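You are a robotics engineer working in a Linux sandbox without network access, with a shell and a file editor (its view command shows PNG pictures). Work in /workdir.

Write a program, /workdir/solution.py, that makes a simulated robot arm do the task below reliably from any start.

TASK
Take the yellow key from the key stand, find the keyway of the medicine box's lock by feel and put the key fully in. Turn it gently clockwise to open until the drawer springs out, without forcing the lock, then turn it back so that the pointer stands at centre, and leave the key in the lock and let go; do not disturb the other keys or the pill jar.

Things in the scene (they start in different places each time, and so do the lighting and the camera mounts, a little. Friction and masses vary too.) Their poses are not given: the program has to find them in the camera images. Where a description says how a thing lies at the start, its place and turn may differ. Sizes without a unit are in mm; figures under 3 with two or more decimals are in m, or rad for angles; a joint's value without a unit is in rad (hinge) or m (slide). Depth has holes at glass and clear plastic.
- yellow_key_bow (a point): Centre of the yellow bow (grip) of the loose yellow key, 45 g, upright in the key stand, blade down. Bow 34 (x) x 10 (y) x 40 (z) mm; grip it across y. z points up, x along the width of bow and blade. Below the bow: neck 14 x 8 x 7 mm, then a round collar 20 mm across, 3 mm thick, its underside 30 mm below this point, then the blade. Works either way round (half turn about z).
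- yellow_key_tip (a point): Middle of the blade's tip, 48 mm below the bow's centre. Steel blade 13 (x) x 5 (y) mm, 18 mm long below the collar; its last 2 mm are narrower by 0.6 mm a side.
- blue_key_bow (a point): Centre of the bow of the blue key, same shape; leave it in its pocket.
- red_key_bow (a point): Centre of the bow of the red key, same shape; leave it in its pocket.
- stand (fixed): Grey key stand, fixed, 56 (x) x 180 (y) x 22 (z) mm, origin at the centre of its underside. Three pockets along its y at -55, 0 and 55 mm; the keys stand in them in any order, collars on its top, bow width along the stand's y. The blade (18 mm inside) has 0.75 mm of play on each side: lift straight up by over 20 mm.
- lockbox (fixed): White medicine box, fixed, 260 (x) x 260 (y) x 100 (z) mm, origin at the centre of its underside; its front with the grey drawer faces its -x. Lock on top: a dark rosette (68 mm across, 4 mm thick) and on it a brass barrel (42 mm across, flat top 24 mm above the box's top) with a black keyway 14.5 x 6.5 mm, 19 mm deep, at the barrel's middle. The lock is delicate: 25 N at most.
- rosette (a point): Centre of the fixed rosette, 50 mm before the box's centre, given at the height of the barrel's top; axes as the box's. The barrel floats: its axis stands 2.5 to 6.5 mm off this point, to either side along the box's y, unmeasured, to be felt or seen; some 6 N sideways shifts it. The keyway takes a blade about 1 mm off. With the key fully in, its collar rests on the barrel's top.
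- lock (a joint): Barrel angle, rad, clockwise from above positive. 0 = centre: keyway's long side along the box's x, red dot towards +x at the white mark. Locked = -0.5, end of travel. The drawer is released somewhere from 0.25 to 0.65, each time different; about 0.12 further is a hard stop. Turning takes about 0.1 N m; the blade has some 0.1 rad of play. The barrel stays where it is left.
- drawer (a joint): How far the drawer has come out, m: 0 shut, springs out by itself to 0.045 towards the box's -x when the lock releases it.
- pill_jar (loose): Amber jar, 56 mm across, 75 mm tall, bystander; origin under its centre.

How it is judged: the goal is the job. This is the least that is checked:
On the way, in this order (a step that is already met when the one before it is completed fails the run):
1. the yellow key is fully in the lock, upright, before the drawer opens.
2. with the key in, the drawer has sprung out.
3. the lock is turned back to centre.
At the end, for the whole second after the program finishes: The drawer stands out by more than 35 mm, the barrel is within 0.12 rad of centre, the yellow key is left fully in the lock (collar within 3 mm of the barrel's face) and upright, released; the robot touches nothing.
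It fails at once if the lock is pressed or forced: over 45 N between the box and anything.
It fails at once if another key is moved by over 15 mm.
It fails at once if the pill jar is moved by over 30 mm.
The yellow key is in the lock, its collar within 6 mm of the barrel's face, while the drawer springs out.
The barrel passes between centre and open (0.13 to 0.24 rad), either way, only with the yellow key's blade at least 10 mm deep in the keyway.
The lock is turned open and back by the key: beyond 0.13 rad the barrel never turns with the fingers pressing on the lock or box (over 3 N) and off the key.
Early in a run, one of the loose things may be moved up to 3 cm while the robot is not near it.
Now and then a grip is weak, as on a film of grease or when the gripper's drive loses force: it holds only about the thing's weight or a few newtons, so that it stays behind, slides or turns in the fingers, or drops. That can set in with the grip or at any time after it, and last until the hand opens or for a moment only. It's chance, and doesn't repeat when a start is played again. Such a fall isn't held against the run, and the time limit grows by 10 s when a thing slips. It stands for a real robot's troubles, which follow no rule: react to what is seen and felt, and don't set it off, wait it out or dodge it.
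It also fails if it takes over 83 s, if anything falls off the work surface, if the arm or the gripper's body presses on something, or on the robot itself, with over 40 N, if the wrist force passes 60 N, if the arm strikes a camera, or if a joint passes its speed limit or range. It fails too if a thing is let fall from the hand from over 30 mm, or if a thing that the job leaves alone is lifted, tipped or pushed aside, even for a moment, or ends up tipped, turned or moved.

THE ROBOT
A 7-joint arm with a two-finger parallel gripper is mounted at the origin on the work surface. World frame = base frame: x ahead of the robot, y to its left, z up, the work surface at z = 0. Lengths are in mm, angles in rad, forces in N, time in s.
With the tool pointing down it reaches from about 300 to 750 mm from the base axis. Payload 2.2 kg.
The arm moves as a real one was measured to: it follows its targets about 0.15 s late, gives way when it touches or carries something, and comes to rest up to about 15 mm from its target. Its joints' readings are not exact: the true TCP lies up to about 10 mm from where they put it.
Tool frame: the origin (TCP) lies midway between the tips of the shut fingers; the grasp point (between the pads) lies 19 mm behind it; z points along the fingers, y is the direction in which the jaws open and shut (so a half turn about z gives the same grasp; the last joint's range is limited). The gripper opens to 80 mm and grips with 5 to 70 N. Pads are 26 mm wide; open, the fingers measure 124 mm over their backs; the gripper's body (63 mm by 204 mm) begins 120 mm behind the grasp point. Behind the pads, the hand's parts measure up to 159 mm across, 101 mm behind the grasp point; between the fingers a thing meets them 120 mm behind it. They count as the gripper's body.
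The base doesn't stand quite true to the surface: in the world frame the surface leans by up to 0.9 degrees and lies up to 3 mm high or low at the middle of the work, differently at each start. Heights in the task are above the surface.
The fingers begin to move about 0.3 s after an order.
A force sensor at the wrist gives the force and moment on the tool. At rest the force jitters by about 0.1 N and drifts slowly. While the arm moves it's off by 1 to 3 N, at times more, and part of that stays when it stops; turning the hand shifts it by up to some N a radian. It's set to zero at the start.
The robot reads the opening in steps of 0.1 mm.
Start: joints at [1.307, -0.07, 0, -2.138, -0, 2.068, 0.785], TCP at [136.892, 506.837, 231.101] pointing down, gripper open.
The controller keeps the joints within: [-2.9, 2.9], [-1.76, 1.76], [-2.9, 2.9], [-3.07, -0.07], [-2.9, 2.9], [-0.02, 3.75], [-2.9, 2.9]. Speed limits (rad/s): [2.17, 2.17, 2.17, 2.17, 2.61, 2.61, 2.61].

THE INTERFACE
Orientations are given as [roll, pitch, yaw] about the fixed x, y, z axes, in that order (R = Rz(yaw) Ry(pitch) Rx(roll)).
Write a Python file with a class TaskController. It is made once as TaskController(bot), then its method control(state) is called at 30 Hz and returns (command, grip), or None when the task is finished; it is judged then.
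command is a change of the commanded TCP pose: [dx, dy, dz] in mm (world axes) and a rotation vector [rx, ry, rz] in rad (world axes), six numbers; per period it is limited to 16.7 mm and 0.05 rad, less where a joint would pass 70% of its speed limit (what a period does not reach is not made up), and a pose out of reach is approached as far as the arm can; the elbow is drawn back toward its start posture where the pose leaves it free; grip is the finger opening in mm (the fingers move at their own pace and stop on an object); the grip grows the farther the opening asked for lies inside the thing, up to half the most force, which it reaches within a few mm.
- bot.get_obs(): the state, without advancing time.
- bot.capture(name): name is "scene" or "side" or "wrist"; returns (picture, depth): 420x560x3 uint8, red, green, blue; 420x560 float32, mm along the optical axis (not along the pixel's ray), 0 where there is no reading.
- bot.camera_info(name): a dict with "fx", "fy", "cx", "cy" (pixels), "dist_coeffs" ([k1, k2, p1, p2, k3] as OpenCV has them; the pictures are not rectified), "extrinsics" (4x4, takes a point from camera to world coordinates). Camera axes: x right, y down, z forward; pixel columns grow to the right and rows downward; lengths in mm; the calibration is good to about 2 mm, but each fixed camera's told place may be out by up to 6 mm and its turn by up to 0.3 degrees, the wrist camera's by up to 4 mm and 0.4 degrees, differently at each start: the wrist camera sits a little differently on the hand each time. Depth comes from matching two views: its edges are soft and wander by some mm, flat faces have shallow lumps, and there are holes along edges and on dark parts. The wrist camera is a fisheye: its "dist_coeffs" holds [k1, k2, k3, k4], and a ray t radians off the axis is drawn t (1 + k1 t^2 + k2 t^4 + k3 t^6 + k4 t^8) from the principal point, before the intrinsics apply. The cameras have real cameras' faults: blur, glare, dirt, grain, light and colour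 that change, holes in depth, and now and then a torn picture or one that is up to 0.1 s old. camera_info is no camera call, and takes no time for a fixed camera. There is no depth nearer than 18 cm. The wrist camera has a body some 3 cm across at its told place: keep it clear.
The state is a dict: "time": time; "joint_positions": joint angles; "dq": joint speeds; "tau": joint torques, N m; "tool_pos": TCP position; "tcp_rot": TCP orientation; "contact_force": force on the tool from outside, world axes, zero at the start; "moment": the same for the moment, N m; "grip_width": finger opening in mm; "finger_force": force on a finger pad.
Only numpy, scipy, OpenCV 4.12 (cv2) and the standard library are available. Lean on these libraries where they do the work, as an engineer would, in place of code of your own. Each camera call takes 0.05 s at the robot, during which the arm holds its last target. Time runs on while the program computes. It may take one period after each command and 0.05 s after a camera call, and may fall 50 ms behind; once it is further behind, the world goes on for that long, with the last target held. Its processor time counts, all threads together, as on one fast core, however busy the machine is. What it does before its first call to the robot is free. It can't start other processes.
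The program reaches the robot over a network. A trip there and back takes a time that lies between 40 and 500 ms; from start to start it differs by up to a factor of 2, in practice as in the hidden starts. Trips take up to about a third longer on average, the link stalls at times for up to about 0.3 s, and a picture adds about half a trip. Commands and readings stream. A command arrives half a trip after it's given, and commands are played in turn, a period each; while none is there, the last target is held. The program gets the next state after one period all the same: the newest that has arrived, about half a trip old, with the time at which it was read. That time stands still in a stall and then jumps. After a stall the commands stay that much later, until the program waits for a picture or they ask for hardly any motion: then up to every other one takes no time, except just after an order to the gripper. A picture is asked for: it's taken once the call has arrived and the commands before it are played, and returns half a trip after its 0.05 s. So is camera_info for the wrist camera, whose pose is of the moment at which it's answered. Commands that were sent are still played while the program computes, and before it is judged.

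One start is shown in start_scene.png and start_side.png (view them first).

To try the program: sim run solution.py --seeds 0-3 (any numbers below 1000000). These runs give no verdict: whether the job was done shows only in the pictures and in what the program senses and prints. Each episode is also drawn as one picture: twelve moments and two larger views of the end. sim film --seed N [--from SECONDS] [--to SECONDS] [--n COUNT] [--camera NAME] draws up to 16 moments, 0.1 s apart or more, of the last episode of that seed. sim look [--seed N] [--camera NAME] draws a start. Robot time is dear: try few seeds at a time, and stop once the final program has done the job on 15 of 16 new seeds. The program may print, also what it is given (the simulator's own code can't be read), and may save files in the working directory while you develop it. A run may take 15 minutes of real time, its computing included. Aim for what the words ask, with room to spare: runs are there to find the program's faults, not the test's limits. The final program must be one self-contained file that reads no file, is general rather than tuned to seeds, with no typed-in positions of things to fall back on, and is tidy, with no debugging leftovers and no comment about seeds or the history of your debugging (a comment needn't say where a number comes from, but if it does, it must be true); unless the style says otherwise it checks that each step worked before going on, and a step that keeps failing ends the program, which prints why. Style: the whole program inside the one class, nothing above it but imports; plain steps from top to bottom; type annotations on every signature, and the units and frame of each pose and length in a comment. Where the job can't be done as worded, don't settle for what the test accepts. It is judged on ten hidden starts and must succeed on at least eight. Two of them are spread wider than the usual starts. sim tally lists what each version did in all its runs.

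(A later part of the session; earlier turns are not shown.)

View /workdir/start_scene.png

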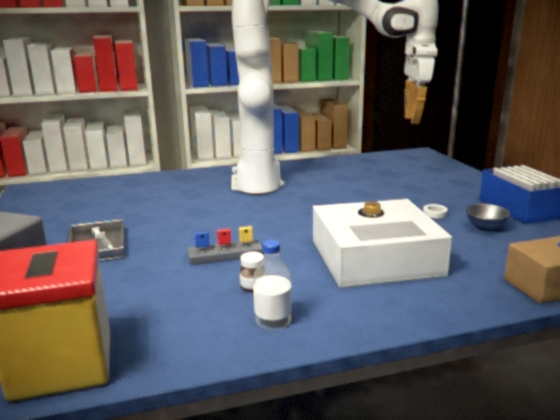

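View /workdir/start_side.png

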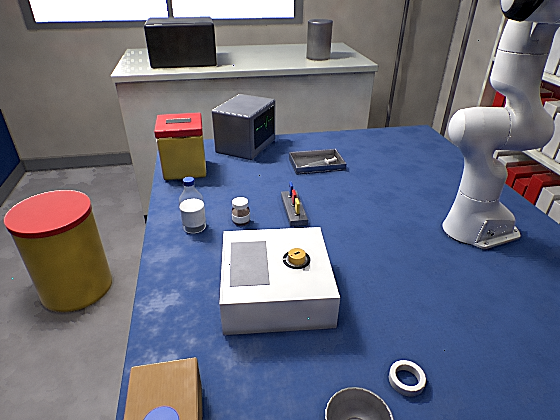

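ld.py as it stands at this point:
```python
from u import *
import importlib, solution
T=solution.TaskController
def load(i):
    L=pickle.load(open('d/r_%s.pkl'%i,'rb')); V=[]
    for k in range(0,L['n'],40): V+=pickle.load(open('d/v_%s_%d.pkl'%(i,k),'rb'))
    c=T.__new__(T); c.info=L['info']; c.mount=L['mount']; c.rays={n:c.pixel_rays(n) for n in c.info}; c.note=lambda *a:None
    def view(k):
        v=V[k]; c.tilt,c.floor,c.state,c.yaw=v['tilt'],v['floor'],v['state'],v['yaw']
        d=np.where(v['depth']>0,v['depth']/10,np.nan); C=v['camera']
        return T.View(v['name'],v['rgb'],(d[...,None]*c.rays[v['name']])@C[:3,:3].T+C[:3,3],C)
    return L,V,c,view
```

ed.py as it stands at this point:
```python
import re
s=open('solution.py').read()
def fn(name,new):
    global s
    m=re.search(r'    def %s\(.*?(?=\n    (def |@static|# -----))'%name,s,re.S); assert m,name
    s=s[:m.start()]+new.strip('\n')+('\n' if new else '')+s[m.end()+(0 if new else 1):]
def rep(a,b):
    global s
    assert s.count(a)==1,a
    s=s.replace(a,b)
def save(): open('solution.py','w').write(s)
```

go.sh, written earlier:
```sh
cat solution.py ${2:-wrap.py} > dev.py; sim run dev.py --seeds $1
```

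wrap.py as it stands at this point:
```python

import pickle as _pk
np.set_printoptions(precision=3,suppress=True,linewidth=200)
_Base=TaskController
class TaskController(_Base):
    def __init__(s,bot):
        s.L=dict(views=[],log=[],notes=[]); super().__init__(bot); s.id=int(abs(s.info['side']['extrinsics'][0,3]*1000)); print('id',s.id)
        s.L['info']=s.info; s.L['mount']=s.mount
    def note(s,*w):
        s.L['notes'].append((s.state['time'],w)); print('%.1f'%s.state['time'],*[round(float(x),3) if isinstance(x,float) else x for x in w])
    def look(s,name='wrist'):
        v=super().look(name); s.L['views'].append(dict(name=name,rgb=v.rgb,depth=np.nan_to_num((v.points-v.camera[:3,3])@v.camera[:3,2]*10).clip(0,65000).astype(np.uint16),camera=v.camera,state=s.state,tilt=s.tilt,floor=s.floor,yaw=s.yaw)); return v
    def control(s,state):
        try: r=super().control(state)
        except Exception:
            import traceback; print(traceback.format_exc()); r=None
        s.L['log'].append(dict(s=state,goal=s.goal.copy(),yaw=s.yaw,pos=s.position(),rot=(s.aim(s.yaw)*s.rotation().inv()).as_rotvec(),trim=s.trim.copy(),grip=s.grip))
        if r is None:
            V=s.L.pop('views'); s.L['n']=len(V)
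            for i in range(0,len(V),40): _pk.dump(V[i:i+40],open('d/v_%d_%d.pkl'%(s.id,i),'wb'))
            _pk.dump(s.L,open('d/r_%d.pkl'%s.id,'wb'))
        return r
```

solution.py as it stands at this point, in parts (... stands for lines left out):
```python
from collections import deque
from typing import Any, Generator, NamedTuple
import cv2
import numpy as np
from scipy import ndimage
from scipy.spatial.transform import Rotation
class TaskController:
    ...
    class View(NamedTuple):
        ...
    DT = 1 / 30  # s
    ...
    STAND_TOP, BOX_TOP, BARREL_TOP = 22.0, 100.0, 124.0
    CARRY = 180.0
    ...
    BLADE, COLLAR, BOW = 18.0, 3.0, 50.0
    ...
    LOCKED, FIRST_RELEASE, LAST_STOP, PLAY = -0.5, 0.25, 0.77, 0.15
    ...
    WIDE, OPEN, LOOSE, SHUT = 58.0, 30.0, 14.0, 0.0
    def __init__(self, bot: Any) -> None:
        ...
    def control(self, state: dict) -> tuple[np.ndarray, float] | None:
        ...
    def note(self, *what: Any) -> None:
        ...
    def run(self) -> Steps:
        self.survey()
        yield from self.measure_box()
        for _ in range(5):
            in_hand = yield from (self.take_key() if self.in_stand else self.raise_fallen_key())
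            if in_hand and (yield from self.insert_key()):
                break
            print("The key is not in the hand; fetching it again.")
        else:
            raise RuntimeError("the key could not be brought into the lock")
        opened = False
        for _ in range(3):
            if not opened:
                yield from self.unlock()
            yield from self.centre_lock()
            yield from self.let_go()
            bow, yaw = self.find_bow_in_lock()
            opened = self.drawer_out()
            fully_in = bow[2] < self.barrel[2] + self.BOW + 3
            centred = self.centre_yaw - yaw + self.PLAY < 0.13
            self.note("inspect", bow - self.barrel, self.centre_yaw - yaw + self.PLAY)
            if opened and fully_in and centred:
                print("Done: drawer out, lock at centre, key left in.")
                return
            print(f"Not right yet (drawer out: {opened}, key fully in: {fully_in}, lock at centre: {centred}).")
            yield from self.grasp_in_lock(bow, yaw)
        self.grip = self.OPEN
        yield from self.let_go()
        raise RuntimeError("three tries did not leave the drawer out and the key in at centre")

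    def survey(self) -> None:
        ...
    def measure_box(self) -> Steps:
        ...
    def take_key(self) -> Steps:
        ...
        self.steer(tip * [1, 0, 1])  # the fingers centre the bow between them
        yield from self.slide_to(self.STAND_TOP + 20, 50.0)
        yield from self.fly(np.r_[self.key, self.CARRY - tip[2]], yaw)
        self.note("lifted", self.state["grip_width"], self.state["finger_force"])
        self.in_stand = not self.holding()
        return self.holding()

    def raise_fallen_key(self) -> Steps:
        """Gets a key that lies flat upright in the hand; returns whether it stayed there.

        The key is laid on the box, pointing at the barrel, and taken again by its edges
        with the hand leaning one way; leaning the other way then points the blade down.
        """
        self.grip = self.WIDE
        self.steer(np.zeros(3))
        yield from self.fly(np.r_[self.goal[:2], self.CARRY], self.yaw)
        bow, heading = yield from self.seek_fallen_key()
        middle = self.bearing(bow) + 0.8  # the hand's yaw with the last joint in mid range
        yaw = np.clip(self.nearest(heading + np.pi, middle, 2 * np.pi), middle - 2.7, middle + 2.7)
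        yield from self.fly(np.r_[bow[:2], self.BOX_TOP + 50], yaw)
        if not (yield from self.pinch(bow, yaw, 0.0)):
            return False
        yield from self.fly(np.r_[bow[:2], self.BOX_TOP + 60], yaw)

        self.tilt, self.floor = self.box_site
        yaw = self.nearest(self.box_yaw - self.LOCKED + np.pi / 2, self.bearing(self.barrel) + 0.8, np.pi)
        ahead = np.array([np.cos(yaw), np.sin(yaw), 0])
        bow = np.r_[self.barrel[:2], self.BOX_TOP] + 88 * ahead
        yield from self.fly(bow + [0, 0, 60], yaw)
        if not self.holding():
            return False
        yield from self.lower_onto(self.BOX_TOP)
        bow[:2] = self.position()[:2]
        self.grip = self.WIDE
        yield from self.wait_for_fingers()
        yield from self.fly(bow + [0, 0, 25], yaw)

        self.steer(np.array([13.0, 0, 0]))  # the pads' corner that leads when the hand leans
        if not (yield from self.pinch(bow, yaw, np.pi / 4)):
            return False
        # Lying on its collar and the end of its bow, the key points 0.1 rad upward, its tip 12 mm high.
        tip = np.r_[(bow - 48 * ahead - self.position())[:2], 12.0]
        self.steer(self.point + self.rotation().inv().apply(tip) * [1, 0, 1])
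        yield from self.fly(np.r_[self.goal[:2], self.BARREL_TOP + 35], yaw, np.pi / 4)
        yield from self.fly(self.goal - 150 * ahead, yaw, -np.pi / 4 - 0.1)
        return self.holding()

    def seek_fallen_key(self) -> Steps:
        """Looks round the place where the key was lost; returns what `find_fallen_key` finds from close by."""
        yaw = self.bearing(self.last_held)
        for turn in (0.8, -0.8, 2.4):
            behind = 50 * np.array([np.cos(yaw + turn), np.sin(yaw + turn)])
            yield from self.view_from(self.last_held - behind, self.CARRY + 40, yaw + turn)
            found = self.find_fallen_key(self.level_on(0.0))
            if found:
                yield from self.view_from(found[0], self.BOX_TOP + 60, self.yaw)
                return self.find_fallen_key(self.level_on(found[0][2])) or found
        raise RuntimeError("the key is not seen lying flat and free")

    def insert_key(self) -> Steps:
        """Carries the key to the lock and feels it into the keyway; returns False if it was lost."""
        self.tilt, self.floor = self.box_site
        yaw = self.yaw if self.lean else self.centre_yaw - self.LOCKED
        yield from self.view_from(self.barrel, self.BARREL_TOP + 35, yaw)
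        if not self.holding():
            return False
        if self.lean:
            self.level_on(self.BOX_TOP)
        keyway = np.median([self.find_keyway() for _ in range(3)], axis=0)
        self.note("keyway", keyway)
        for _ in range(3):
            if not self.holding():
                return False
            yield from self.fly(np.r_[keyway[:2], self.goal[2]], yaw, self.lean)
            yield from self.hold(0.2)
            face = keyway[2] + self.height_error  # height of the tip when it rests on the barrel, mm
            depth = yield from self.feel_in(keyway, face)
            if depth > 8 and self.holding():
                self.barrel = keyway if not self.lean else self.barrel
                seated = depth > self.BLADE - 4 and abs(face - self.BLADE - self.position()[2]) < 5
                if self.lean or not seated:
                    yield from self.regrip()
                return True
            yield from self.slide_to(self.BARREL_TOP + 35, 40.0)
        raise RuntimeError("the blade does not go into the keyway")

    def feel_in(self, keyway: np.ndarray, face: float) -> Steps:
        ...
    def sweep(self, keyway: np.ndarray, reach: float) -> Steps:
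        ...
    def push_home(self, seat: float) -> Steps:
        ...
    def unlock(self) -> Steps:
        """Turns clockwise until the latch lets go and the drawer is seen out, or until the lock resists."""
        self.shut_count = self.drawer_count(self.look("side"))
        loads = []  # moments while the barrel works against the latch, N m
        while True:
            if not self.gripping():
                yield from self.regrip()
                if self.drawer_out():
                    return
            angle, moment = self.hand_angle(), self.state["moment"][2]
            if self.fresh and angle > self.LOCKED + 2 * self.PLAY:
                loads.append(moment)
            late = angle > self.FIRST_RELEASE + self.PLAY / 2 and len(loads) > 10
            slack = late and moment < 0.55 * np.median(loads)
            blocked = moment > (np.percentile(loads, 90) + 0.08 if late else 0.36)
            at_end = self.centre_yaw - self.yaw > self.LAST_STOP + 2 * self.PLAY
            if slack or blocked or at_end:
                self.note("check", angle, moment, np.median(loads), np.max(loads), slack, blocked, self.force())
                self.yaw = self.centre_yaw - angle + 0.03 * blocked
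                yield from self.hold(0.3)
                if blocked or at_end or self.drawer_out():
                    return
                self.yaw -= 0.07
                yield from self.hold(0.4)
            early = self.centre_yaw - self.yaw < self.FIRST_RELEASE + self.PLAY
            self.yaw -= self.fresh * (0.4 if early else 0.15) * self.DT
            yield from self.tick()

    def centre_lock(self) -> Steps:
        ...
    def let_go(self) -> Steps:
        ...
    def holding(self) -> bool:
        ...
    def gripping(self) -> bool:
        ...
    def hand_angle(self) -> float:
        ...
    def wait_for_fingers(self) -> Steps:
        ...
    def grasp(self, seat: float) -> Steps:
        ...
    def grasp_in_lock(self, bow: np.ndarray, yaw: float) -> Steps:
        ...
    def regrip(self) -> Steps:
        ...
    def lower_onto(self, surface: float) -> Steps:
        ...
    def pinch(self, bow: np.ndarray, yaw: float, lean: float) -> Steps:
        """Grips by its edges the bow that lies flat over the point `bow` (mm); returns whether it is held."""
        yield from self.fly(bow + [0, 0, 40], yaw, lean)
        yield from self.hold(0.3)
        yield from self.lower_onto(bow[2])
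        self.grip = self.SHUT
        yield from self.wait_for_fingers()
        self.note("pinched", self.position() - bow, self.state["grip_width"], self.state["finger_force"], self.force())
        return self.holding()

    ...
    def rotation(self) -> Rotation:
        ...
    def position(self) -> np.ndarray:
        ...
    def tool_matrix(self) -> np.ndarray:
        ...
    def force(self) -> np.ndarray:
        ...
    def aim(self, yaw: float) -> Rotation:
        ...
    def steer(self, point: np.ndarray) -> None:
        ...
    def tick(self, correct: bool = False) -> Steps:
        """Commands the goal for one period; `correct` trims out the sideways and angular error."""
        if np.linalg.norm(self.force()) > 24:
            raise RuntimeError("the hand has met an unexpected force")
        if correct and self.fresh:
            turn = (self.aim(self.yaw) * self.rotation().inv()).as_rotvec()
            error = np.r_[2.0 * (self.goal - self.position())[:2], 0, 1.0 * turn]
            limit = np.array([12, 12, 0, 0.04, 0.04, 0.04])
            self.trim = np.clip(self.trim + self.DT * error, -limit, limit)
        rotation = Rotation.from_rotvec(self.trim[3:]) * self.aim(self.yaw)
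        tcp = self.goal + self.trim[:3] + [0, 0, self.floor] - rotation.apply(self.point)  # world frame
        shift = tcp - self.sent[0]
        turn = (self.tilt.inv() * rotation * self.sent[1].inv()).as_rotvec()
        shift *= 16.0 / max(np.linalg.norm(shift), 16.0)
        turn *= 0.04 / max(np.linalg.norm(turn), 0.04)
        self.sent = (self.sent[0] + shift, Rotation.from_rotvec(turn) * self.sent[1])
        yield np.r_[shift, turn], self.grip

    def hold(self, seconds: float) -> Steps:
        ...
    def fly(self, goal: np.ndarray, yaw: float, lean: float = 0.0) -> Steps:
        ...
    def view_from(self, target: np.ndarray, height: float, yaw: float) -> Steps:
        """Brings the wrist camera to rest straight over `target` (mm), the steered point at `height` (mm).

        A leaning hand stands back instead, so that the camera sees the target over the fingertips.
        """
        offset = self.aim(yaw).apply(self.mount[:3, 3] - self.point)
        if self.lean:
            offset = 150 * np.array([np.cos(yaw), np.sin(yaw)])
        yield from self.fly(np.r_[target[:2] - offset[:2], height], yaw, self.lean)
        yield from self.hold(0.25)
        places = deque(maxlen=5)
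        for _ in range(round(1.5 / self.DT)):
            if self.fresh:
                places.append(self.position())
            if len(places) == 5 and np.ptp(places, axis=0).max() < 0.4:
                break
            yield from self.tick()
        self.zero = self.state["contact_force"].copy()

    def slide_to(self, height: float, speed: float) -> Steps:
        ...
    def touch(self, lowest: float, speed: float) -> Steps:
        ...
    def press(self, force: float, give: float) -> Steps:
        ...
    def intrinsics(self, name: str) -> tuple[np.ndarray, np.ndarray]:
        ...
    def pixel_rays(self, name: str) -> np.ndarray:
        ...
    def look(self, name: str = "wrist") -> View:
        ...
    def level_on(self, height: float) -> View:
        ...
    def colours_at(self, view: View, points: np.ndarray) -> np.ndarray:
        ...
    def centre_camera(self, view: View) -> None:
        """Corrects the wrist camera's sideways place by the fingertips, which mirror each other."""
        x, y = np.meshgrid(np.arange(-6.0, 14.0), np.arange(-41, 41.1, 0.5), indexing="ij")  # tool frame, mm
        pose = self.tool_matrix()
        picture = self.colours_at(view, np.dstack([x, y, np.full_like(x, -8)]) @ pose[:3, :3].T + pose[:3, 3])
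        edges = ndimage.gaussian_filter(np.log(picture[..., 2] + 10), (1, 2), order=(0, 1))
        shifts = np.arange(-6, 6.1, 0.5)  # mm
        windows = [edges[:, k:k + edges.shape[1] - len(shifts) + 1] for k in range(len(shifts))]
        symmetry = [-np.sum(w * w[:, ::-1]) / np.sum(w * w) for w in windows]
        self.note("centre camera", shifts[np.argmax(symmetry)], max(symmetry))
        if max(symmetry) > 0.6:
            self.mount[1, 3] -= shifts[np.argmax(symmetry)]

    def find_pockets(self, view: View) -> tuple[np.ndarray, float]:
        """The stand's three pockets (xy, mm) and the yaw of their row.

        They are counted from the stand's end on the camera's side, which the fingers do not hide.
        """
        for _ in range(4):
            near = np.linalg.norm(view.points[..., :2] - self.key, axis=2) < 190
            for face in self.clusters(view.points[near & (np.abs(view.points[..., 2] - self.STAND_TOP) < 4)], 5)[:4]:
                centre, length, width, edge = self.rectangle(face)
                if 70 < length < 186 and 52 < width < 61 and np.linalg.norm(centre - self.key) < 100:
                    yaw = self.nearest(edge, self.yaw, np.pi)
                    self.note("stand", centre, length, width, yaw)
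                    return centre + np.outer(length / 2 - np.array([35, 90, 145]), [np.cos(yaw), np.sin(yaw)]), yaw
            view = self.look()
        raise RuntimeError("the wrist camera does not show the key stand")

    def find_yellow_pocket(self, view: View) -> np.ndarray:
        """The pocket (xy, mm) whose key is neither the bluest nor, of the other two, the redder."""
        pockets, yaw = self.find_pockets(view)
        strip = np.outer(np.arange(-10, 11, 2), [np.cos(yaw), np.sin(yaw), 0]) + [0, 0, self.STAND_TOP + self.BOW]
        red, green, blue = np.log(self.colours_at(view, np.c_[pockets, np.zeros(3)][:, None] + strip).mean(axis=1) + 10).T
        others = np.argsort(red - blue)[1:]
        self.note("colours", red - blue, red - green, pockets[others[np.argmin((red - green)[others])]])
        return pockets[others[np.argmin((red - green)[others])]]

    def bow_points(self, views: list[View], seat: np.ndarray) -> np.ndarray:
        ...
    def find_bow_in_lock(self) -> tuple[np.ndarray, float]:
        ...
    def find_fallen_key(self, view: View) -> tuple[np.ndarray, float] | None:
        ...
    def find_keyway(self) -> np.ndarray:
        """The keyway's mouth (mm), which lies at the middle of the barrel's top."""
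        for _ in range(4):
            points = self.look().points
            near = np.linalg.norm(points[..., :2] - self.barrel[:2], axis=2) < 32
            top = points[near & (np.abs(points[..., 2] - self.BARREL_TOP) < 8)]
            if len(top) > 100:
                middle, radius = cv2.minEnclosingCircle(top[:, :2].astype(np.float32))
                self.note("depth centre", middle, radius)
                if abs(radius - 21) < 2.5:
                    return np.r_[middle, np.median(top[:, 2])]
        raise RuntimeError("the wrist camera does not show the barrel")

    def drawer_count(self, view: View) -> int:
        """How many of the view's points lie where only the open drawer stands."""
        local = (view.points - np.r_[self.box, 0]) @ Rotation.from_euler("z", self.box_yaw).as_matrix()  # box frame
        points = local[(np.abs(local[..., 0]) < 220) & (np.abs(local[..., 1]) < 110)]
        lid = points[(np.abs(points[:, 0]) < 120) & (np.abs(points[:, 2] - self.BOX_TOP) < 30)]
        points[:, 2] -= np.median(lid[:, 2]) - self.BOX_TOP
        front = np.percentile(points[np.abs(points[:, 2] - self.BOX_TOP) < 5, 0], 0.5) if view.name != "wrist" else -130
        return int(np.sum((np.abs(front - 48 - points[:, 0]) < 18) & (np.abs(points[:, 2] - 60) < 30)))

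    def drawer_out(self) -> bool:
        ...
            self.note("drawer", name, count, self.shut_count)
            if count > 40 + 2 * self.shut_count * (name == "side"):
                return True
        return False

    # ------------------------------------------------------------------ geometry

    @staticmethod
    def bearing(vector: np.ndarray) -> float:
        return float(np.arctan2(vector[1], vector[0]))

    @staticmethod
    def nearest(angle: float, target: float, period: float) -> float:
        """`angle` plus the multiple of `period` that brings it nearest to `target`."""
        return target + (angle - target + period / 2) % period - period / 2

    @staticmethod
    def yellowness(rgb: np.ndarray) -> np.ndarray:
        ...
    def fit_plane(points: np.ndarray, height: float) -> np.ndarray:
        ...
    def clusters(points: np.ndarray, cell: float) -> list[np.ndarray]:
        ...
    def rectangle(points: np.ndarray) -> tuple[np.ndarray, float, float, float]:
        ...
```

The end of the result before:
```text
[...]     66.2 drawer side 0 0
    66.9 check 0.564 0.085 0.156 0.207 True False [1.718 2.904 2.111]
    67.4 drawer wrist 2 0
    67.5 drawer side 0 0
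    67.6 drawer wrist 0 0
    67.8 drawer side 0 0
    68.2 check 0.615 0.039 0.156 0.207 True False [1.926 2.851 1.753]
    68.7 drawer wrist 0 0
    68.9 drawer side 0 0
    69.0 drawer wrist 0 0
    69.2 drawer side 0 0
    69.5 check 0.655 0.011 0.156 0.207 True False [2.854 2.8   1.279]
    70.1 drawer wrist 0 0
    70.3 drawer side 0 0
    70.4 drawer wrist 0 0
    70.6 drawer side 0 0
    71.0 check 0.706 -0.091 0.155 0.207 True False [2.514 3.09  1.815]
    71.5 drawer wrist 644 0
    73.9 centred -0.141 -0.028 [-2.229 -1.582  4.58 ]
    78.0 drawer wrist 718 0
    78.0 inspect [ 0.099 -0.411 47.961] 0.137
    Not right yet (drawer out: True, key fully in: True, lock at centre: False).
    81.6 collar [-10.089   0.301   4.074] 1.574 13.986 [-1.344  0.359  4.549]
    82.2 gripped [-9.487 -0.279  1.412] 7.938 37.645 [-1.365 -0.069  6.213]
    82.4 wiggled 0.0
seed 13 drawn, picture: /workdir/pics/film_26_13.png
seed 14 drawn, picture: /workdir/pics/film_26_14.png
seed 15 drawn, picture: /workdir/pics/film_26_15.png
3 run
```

```bash
cd /workdir; python3 -c "
from ld import *
L,V,c,view=load('747332'); print(len(V)); o=[]
for k in (-5,-3,-1):
  v=view(k); o.append(np.vstack([v.rgb[...,::-1],zimg(np.nan_to_num(v.points),np.nan_to_num(v.points[...,2]))]))
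cv2.imwrite('m.png',np.hstack(o))
L=pickle.load(open('d/r_745811.pkl','rb'))
for l in L['log'][::12]:
    s=l['s']
    if 26<s['time']<60: print('%.1f'%s['time'],(l['goal']).round(),(l['pos']-l['goal']).round(),(l['rot']*1000).round(),s['joint_positions'].round(2),(s['dq']/[2.17,2.17,2.17,2.17,2.61,2.61,2.61]).round(2))
"
```

View /workdir/m.png

```text
16
Traceback (most recent call last):
  File "<string>", line 7, in <module>
    L=pickle.load(open('d/r_745811.pkl','rb'))
                  ~~~~^^^^^^^^^^^^^^^^^^^^^^^
FileNotFoundError: [Errno 2] No such file or directory: 'd/r_745811.pkl'
```

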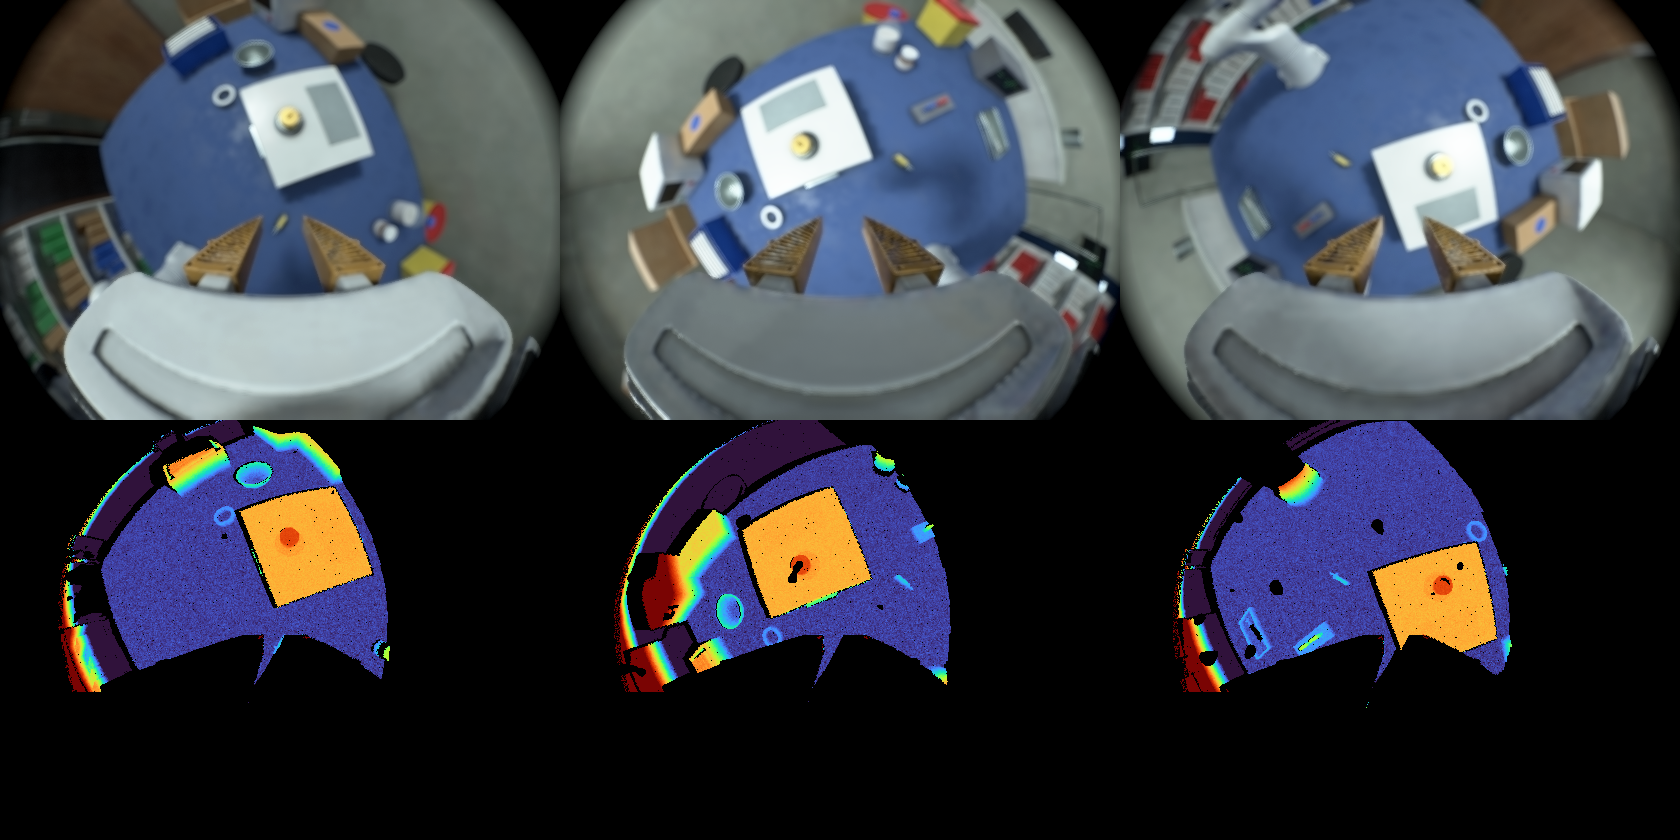

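```bash
cd /workdir; cat > t5.py <<'E'
from ld import *
from scipy import ndimage
for f in sorted(glob.glob('d/r_*')):
    i=f[4:-4]; L,V,c,view=load(i); out=[]
    c.mount=c.mount.copy(); c.mount[1,3]=-.84
    for k in (2,3):
      v=view(k); c.tilt=Rot.identity(); v=v._replace(camera=c.mount)
      for lo in (-6,3):
        x, y = np.meshgrid(np.arange(lo, 16.0), np.arange(-41, 41.1, 0.5), indexing="ij")
        p=c.colours_at(v,np.dstack([x,y,0*x-8]))
        a=(p[...,0]-p[...,2])/(p.sum(2)+20); gap=np.median(a[:,70:95])
        for ch in (np.log(p[...,2]+10),np.maximum(a,gap),np.log(p[...,0]+p[...,2]*2+20)):
          e=ndimage.gaussian_filter(ch,(1,2),order=(0,1)); sh=np.arange(-6,6.1,.5)
          W=[e[:,j:j+e.shape[1]-24] for j in range(25)]; sy=[-np.sum(w*w[:,::-1])/np.sum(w*w) for w in W]
          out.append('%4.1f(%.2f)'%(sh[np.argmax(sy)],max(sy)))
      break
    N=dict((w[0],w[1:]) for t,w in L['notes'][::-1]); need=''
    if 'pushed' in N and 'fallen' not in N:
        by=N['box'][2]+.5; need='%.1f'%(-.84-L['mount'][1,3]-(N['pushed'][0]@[np.sin(by),-np.cos(by),0]))
    print(i,round(V[2]['state']['grip_width']),*out,'need',need)
E
python3 t5.py
```

```text
721983 30  0.0(0.67)  0.0(0.93)  0.0(0.51)  0.0(0.91) -0.5(0.97)  0.0(0.89) need 2.9
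728827 44 -1.0(0.93) -0.5(0.86) -1.0(0.93) -1.0(0.96) -1.0(0.90) -1.0(0.96) need -0.1
730142 44 -1.5(0.47) -1.0(0.96) -2.0(0.26) -1.5(0.94) -1.5(0.97) -1.5(0.92) need 0.0
739235 44  0.0(0.62)  1.0(0.89)  0.0(0.54)  0.5(0.82)  0.5(0.95)  0.5(0.77) need 
747332 44  2.5(0.93)  2.5(0.88)  2.5(0.90)  2.0(0.96)  2.0(0.93)  2.0(0.95) need 
755413 44  0.5(0.79)  1.0(0.31)  0.5(0.78)  0.5(0.93)  0.5(0.14)  0.5(0.93) need 1.9
760935 44  1.0(0.92)  1.0(0.81)  1.0(0.92)  1.0(0.94)  1.5(0.95)  1.0(0.93) need 2.1
770412 44 -2.0(0.80) -1.0(0.85) -2.0(0.78) -2.0(0.96) -1.5(0.96) -2.0(0.96) need 0.2
773452 44  1.5(0.87)  1.0(0.78)  1.5(0.86)  1.5(0.93)  1.5(0.88)  1.5(0.93) need 1.5
775513 44 -2.5(0.92) -2.0(0.78) -2.5(0.91) -2.5(0.97) -3.0(0.89) -2.5(0.97) need -1.5
```

```bash
cd /workdir; python3 - <<'E'
from ed import *
rep("np.arange(-6.0, 14.0)","np.arange(3.0, 16.0)")
fn('raise_fallen_key','''
    def raise_fallen_key(self) -> Steps:
        """Gets a key that has fallen upright in the hand; returns whether it stayed there.

        The key is laid on the box, where there is room, and taken again by its edges with the
        hand leaning one way; leaning the other way then points the blade down.
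        """
        self.grip = self.WIDE
        self.steer(np.zeros(3))
        yield from self.fly(np.r_[self.goal[:2], self.CARRY], self.yaw)
        bow, heading, flat = yield from self.seek_fallen_key()
        middle = self.bearing(bow) + 0.8  # the hand's yaw with the last joint in mid range
        yaw = np.clip(self.nearest(heading + np.pi, middle, 2 * np.pi), middle - 2.7, middle + 2.7)
        yield from self.fly(np.r_[bow[:2], self.BOX_TOP + 50], yaw)
        if not flat:
            yield from self.tip_over(bow, yaw)
            return False
        if not (yield from self.pinch(bow, yaw, 0.0)):
            return False
        yield from self.fly(np.r_[bow[:2], self.BOX_TOP + 60], yaw)

        self.tilt, self.floor = self.box_site
        beside = self.nearest(self.box_yaw + np.pi / 2, self.bearing(-self.barrel), np.pi)
        bow = np.r_[self.barrel[:2], self.BOX_TOP] + 88 * self.direction(beside)
        yaw = self.bearing(bow) + 1.8
        yield from self.fly(bow + [0, 0, 60], yaw)
        if not self.holding():
            return False
        yield from self.lower_onto(self.BOX_TOP)
        bow[:2] = self.position()[:2]
        self.grip = self.WIDE
        yield from self.wait_for_fingers()
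        yield from self.fly(bow + [0, 0, 25], yaw)

        self.steer(np.array([13.0, 0, 0]))  # the pads' corner that leads when the hand leans
        if not (yield from self.pinch(bow, yaw, np.pi / 4)):
            return False
        # Lying on its collar and the end of its bow, the key points 0.1 rad upward, its tip 12 mm high.
        tip = np.r_[(bow - 48 * self.direction(yaw) - self.position())[:2], 12.0]
        self.steer(self.point + self.rotation().inv().apply(tip) * [1, 0, 1])
        yield from self.fly(np.r_[self.goal[:2], self.BARREL_TOP + 35], yaw, np.pi / 4)
        yaw = self.nearest(self.box_yaw - self.LOCKED + np.pi / 2, self.bearing(self.barrel), np.pi)
        yield from self.fly(self.barrel + [0, 0, 35] - 140 * self.direction(yaw), yaw, -np.pi / 4 - 0.1)
        return self.holding()

    def tip_over(self, bow: np.ndarray, yaw: float) -> Steps:
        """Pushes flat, with one finger, a key that rests on its bow's edge over the point `bow` (mm)."""
        side = self.direction(yaw + np.pi / 2)
        # On the box it falls toward the middle, beside the box away from it.
        side *= np.sign(side[:2] @ (self.box - bow[:2])) * (1 if bow[2] else -1)
        yield from self.fly(bow + [0, 0, 45] + 12 * side, yaw)
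        yield from self.slide_to(bow[2] + 24, 50.0)
        yield from self.fly(self.goal + 32 * side, yaw)
        yield from self.hold(0.4)
        self.last_held = bow[:2]
''')
rep("behind = 50 * np.array([np.cos(yaw + turn), np.sin(yaw + turn)])","behind = 70 * self.direction(yaw + turn)[:2]")
rep('''        """Looks round the place where the key was lost; returns what `find_fallen_key` finds from close by."""
''','''        """Looks round the place where the key was lost; returns what `find_fallen_key` finds from close by."""
''')
rep("the key is not seen lying flat and free","the fallen key is not seen lying free")
fn('find_fallen_key','''
    def find_fallen_key(self, view: View) -> tuple[np.ndarray, float, bool] | None:
        """A key lying on the work surface or on the box.

        Returns the point under its bow (mm), its blade's bearing, and whether it lies flat or on edge.
        """
        points = view.points[np.linalg.norm(view.points[..., :2] - view.camera[:2, 3], axis=2) < 300]
        off_box = np.abs(self.in_box_frame(points)[:, :2]).max(axis=1) > 135
        off_lock = np.linalg.norm(points[:, :2] - self.barrel[:2], axis=1) > 30
        best, found = 0.05, None
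        for surface, free in ((0.0, off_box), (self.BOX_TOP, off_lock)):
            for shape in self.clusters(points[free & (np.abs(points[:, 2] - surface - 24) < 18)], 4)[:12]:
                centre, length, width, edge = self.rectangle(shape)
                if not (50 < length < 76 and width < 42):
                    continue
                flat = np.percentile(shape[:, 2], 80) < surface + 24
                # The bow's end has the more points when the key lies flat, and the higher ones when on edge.
                bulk = np.average(shape[:, :2], axis=0, weights=shape[:, 2] - surface)
                heading = self.nearest(edge, self.bearing(centre - bulk), np.pi)
                bow = np.r_[centre, surface] - (length / 2 - 20) * self.direction(heading)
                yellow = self.yellowness(np.median(self.colours_at(view, shape[:, None]), axis=(0, 1)))
                self.note("fallen", bow, length, width, heading, yellow, flat)
                if yellow > best:
                    best, found = yellow, (bow, heading, flat)
        return found
''')
rep('''(view.points - np.r_[self.box, 0]) @ Rotation.from_euler("z", self.box_yaw).as_matrix()  # box frame''','self.in_box_frame(view.points)')
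rep('''    @staticmethod
    def bearing(''','''    def in_box_frame(self, points: np.ndarray) -> np.ndarray:
        """`points` (mm) from the centre of the box's underside, along its axes."""
        return (points - np.r_[self.box, 0]) @ Rotation.from_euler("z", self.box_yaw).as_matrix()

    @staticmethod
    def direction(yaw: float) -> np.ndarray:
        return np.array([np.cos(yaw), np.sin(yaw), 0.0])

    @staticmethod
    def bearing(''')
rep("offset = 150 * np.array([np.cos(yaw), np.sin(yaw)])","offset = 140 * self.direction(yaw)")
rep("[np.cos(yaw), np.sin(yaw)]), yaw","self.direction(yaw)[:2]), yaw")
rep("[np.cos(yaw), np.sin(yaw), 0]) + [0","self.direction(yaw)) + [0")
rep('''        yield from self.hold(0.25)
        places = deque(maxlen=5)
        for _ in range(round(1.5 / self.DT)):
            if self.fresh:
                places.append(self.position())
            if len(places) == 5 and np.ptp(places, axis=0).max() < 0.4:
                break
            yield from self.tick()
        self.zero = self.state["contact_force"].copy()
''','''        yield from self.settle()

    def settle(self) -> Steps:
        """Lets the arm come to rest in free space, and makes up any motion that its limits cut short."""
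        for _ in range(2):
            yield from self.hold(0.25)
            places = deque(maxlen=5)
            for _ in range(round(1.5 / self.DT)):
                if self.fresh:
                    places.append(self.position())
                if len(places) == 5 and np.ptp(places, axis=0).max() < 0.4:
                    break
                yield from self.tick()
            turn = (self.aim(self.yaw) * self.rotation().inv()).magnitude()
            self.note("settle", self.position() - self.goal, turn)
            if np.linalg.norm(self.goal - self.position()) < 13 and turn < 0.06:
                break
            self.sent = (self.state["tool_pos"], Rotation.from_euler("xyz", self.state["tcp_rot"]))
        self.zero = self.state["contact_force"].copy()
''')
rep('''yaw, self.lean)
            yield from self.hold(0.2)
''','''yaw, self.lean)
            yield from self.settle()
''')
rep('''        yield from self.hold(0.3)
        yield from self.lower_onto(bow[2])''','''        yield from self.settle()
        yield from self.lower_onto(bow[2])''')
rep('''        shift *= 16.0 / max(np.linalg.norm(shift), 16.0)
''','''        shift *= 16.0 / max(np.linalg.norm(shift), 16.0)
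''')
rep("abs(radius - 21) < 2.5","abs(radius - 22) < 3")
rep("for _ in range(5):\n            in_hand","for _ in range(6):\n            in_hand")
save()
E
sed -i 's/if r is None:/if r is None or state["time"]>82.6 and "n" not in s.L:/; s/V=s.L.pop(.views.);/V=s.L["views"]; s.L["views"]=[];/' wrap.py; (cat wrap.py; sed -n '/^_W=/,$p' wrap3.py) > w && mv w wrap3.py
sh go.sh 13,15,16 wrap3.py | grep -v -e stand -e colours -e depth -e level
```

```text
seed 13: stopped at 103.01 s: out of time (103.01 s, 0.23 s of it while the program computed)
  peaks (forces smoothed over 0.04 s; joint_speed as a share of its limit): {'wrist_N': 9.18, 'joint_speed': 0.7}
  printed:
    id 747332
    0.3 survey [(array([593.543, 196.281]), 274.1553039550781, 270.583984375, 1.4350251786293489)] [(209, array([ 518.296, -276.175,   51.017]))]
    3.0 settle [ 3.143 -1.353 -1.987] 0.031
    3.2 centre camera 2.0 0.9561511
    3.4 box [555.48  204.646 124.   ] -0.154 -0.154 260.898 260.879
    6.2 settle [ 0.546 -0.057 -2.592] 0.018
    7.8 settle [-2.603  3.963 -2.246] 0.025
    11.8 collar [ 0.555 -0.42   4.423] 0.423 13.986 [-0.147 -0.117  4.058]
    12.7 gripped [ 1.414 -0.604  3.16 ] 8.442 27.562 [ 0.628 -0.316  3.274]
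    12.7 tip [ 0.706 -1.414 20.997] -2.455
    14.3 lifted 8.442 27.558
    17.4 settle [-5.976 -1.234 -0.177] 0.021
    The key is not in the hand; fetching it again.
    19.6 settle [ 5.617  3.768 -1.046] 0.027
    20.1 fallen [378.793 172.902   0.   ] 68.212 35.758 2.45 0.2513089 True
    21.4 settle [-2.132 -2.717 -0.414] 0.037
    21.8 fallen [378.111 175.382   0.   ] 67.601 33.372 2.509 0.32460734 True
    25.3 settle [-5.132 -0.301 -2.784] 0.025
    28.5 pinched [ 2.54   0.985 -2.926] 30.114 34.968 [-0.386  0.093  3.668]
    The key is not in the hand; fetching it again.
    34.6 settle [1.624 2.972 0.916] 0.03
    35.0 fallen [392.901 173.428   0.   ] 69.499 38.829 2.262 0.25925925 True
    35.0 fallen [456.051 389.412   0.   ] 55.378 19.016 -3.419 -0.13793103 True
    36.3 settle [-2.621 -3.582 -2.059] 0.028
    36.5 fallen [390.257 178.299   0.   ] 70.39 32.83 2.519 0.32240438 True
    40.0 settle [-6.011 -0.828 -2.065] 0.026
    43.2 pinched [ 2.875  0.904 -2.805] 30.114 34.985 [-0.119  0.07   3.577]
    53.2 settle [-3.49   4.108 -5.037] 0.041
    56.7 pinched [ 4.282  0.079 -7.382] 29.61 35.06 [-0.526 -0.284  3.093]
    62.3 settle [-3.824  2.115 -0.302] 0.022
    63.0 keyway [553.411 198.368 121.182]
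    64.3 settle [-2.58  -1.156 -2.682] 0.04
    66.8 touch [-0.22   0.873  3.999] -2.455
    67.7 caught [-3.947  5.595  1.225]
    68.8 wiggled 0.0
    69.5 pushed [ -4.988   5.699 -13.605] 17.604 [ 0.216 -0.214  4.966]
    69.5 regrip 29.484 34.994 -2.039
    74.5 settle [-0.362 -3.551 -0.09 ] 0.034
    78.8 collar [ 0.43  -0.197  6.553] -0.447 13.986 [-0.766 -0.029  4.049]
    79.4 gripped [0.943 0.457 4.784] 8.064 36.079 [-1.571  0.581  5.077]
    79.6 wiggled 0.0
    85.4 check 0.729 0.069 0.135 0.184 True False [-2.099 -2.178  5.025]
    85.8 drawer wrist 3 0
    86.0 drawer side 0 0
    86.1 drawer wrist 1 0
    86.2 drawer side 602 0
    88.4 centred -0.141 -0.07 [0.819 1.161 0.233]
    91.4 settle [-1.613 -4.276  0.114] 0.031
    92.0 drawer wrist 128 0
    92.0 inspect [ 0.17   0.028 49.445] 0.153
    Not right yet (drawer out: True, key fully in: True, lock at centre: False).
    96.0 collar [0.26  0.915 8.057] 0.057 13.986 [-0.771 -1.016  3.727]
    96.7 gripped [0.838 0.819 5.18 ] 8.064 35.449 [-1.276 -0.889  5.747]
    96.9 wiggled 0.0
    98.3 centred -0.14 -0.043 [-0.694  0.787  2.564]
    101.3 settle [-3.217 -2.054  0.208] 0.033
    101.8 drawer wrist 142 0
    101.8 inspect [-0.988  0.286 49.575] 0.138
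    Not right yet (drawer out: True, key fully in: True, lock at centre: False).
seed 15: ran (76.88 s, 0.23 s of it while the program computed)
  peaks (forces smoothed over 0.04 s; joint_speed as a share of its limit): {'wrist_N': 7.49, 'joint_speed': 0.71}
  printed:
    id 745811
    0.4 survey [(array([674.977, -18.189]), 274.67987060546875, 271.5653381347656, 3.0498512814104166)] [(253, array([ 525.861, -415.573,   51.49 ]))]
    3.9 settle [ 2.573 -1.955 -2.297] 0.027
    4.1 centre camera -4.5 0.7584038
    4.4 box [630.678 -21.992 124.   ] -0.095 -0.095 261.768 256.945
    7.6 settle [ 2.655  0.61  -2.369] 0.023
    9.6 settle [-2.924  5.2   -0.993] 0.026
    13.5 collar [ 0.899 -0.936  5.368] 0.868 13.986 [-1.496  0.689  3.227]
    14.2 gripped [ 1.235 -1.089  4.047] 8.064 35.969 [-1.738  0.53   5.329]
    14.2 tip [ 1.314 -1.023 20.999] -2.246
    15.9 lifted 8.064 36.068
    18.7 settle [-0.76   2.73  -1.751] 0.033
    The key is not in the hand; fetching it again.
    20.4 settle [ 4.451  0.505 -0.482] 0.024
    20.8 fallen [571.137 -56.23  100.   ] 67.39 35.897 -1.894 0.2128514 True
    22.1 settle [-2.736  2.357 -2.122] 0.024
    22.4 fallen [ 782.383 -243.232    0.   ] 59.637 21.688 -2.352 -0.17901234 False
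    22.4 fallen [ 627.87  -201.764    0.   ] 51.916 34.669 0.303 -0.1 False
    22.4 fallen [571.674 -53.579 100.   ] 67.056 33.866 -1.882 0.2905983 True
    24.1 settle [-6.101  3.181 -0.422] 0.029
    26.9 pinched [ 1.878 -0.711 -0.952] 31.5 35.35 [ 0.239 -0.051  2.481]
    34.1 settle [-1.329  5.048 -5.074] 0.043
    37.9 pinched [ 4.931 -1.779 -5.359] 31.248 35.629 [ 0.172 -0.068  2.638]
    43.4 settle [ 0.976 -6.675 -5.232] 0.164
    43.8 settle [ 1.29  -7.105 -4.497] 0.162
    45.2 keyway [630.223 -12.322 123.806]
    46.5 settle [-12.802  -1.893  -7.864] 0.078
    47.3 settle [-1.549  1.284 -1.764] 0.037
    50.1 touch [ 0.281 -0.458 -7.806] -2.246
    50.2 caught [ 0.231 -0.747 -9.764]
    51.3 wiggled 0.0
    52.0 pushed [  0.88  -2.42 -25.28] 17.474 [ 0.516 -0.048  2.839]
    52.0 regrip 31.248 34.966 1.072
    57.2 settle [ 2.85   3.512 -0.946] 0.177
    58.2 settle [ 5.324 -4.478 -1.576] 0.057
    62.4 collar [0.575 1.567 5.96 ] 1.96 13.986 [-0.474  0.5    3.506]
    63.0 gripped [1.361 1.93  3.733] 8.064 36.347 [-0.83  -0.031  5.105]
    63.3 wiggled 0.0
    69.1 check 0.704 0.068 0.151 0.195 True False [-0.976 -0.153  0.51 ]
    69.6 drawer wrist 587 0
    71.7 centred -0.143 -0.082 [ 0.651  0.289 -1.048]
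    74.7 settle [0.443 0.214 0.128] 0.013
    75.4 drawer wrist 88 0
    75.4 inspect [ 1.274  0.245 48.57 ] 0.027
    Done: drawer out, lock at centre, key left in.
seed 16: ran (79.89 s, 0.43 s of it while the program computed)
  peaks (forces smoothed over 0.04 s; joint_speed as a share of its limit): {'wrist_N': 8.01, 'joint_speed': 0.71}
  printed:
    id 771651
    0.6 survey [(array([660.12, 244.69]), 281.0179138183594, 278.0638427734375, 1.6180344212686646)] [(150, array([ 408.35 , -294.319,   54.058])), (29, array([608.407, 486.575,  43.228]))]
    3.6 settle [ 2.936 -0.499 -2.172] 0.028
    3.8 centre camera -1.0 0.96554947
    4.1 box [620.445 240.652 124.   ] 0.029 0.029 260.55 259.88
    7.4 settle [-5.625  4.336  0.044] 0.018
    9.3 settle [-4.232  1.436 -2.763] 0.023
    13.6 collar [ 0.713 -0.751  5.955] -0.045 13.986 [-1.069  0.309  4.399]
    14.3 gripped [ 1.296 -1.022  3.375] 8.064 36.574 [-1.558  0.752  7.324]
    14.3 tip [ 0.953 -1.417 20.995] -3.256
    16.0 lifted 8.064 36.503
    19.0 settle [ 2.17   2.23  -1.866] 0.033
    The key is not in the hand; fetching it again.
    21.7 settle [ 6.696  0.899 -0.995] 0.021
    22.2 fallen [433.921 -80.56    0.   ] 71.753 33.337 -1.571 0.25560537 True
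    22.2 fallen [576.727  99.42    0.   ] 75.771 5.098 0.022 -0.092369474 False
    22.2 fallen [ 670.676 -175.812    0.   ] 52.132 20.486 -1.732 -0.13218391 False
    23.3 settle [-4.464 -0.562 -1.932] 0.03
    23.6 fallen [434.415 -80.773   0.   ] 67.172 33.582 -1.542 0.26839826 True
    23.6 fallen [ 674.277 -171.373    0.   ] 54.592 22.576 -1.912 -0.105820104 False
    26.2 settle [-4.415 -0.108 -3.14 ] 0.023
    29.1 pinched [ 2.444 -0.125 -2.979] 31.5 35.711 [-0.086 -0.147  2.042]
    37.3 settle [-3.149  4.193 -5.091] 0.042
    40.6 pinched [ 5.519  0.606 -3.947] 31.248 35.866 [-0.187  0.088  3.082]
    46.4 settle [ 3.681 -2.515 -3.631] 0.106
    46.8 settle [ 3.297 -2.365 -3.342] 0.104
    47.7 keyway [616.249 253.794 118.969]
    49.1 settle [-7.697  0.19   4.016] 0.114
    50.1 settle [-0.066 -0.442 -0.493] 0.003
    52.7 touch [-0.467 -0.739 -0.582] -3.256
    53.3 swept [ 2.567  4.581 -0.648] 6.0
    54.4 caught [ 4.087 -3.177 -1.955]
    55.7 wiggled 0.0
    56.4 pushed [  4.368  -7.247 -17.713] 17.131 [-0.72  -0.085  4.311]
    56.4 regrip 31.248 34.979 1.06
    61.6 settle [-0.754  1.444 -0.096] 0.048
    66.0 collar [0.336 0.74  8.582] 0.582 13.986 [-1.29  -0.177  4.453]
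    66.7 gripped [1.424 0.807 6.052] 8.064 36.813 [-1.118 -0.153  5.503]
    66.9 wiggled 0.0
    72.1 check 0.629 0.082 0.152 0.193 True False [ 1.581  4.213 -1.884]
    72.6 drawer wrist 504 4
    74.7 centred -0.141 -0.082 [-1.393 -0.191  1.947]
    77.8 settle [-0.06  -2.039  0.294] 0.021
    78.5 drawer wrist 153 4
    78.5 inspect [ 0.467  0.863 48.955] 0.086
    Done: drawer out, lock at centre, key left in.
seed 13 drawn, picture: /workdir/pics/film_29_13.png
seed 15 drawn, picture: /workdir/pics/film_29_15.png
seed 16 drawn, picture: /workdir/pics/film_29_16.png
3 run
```

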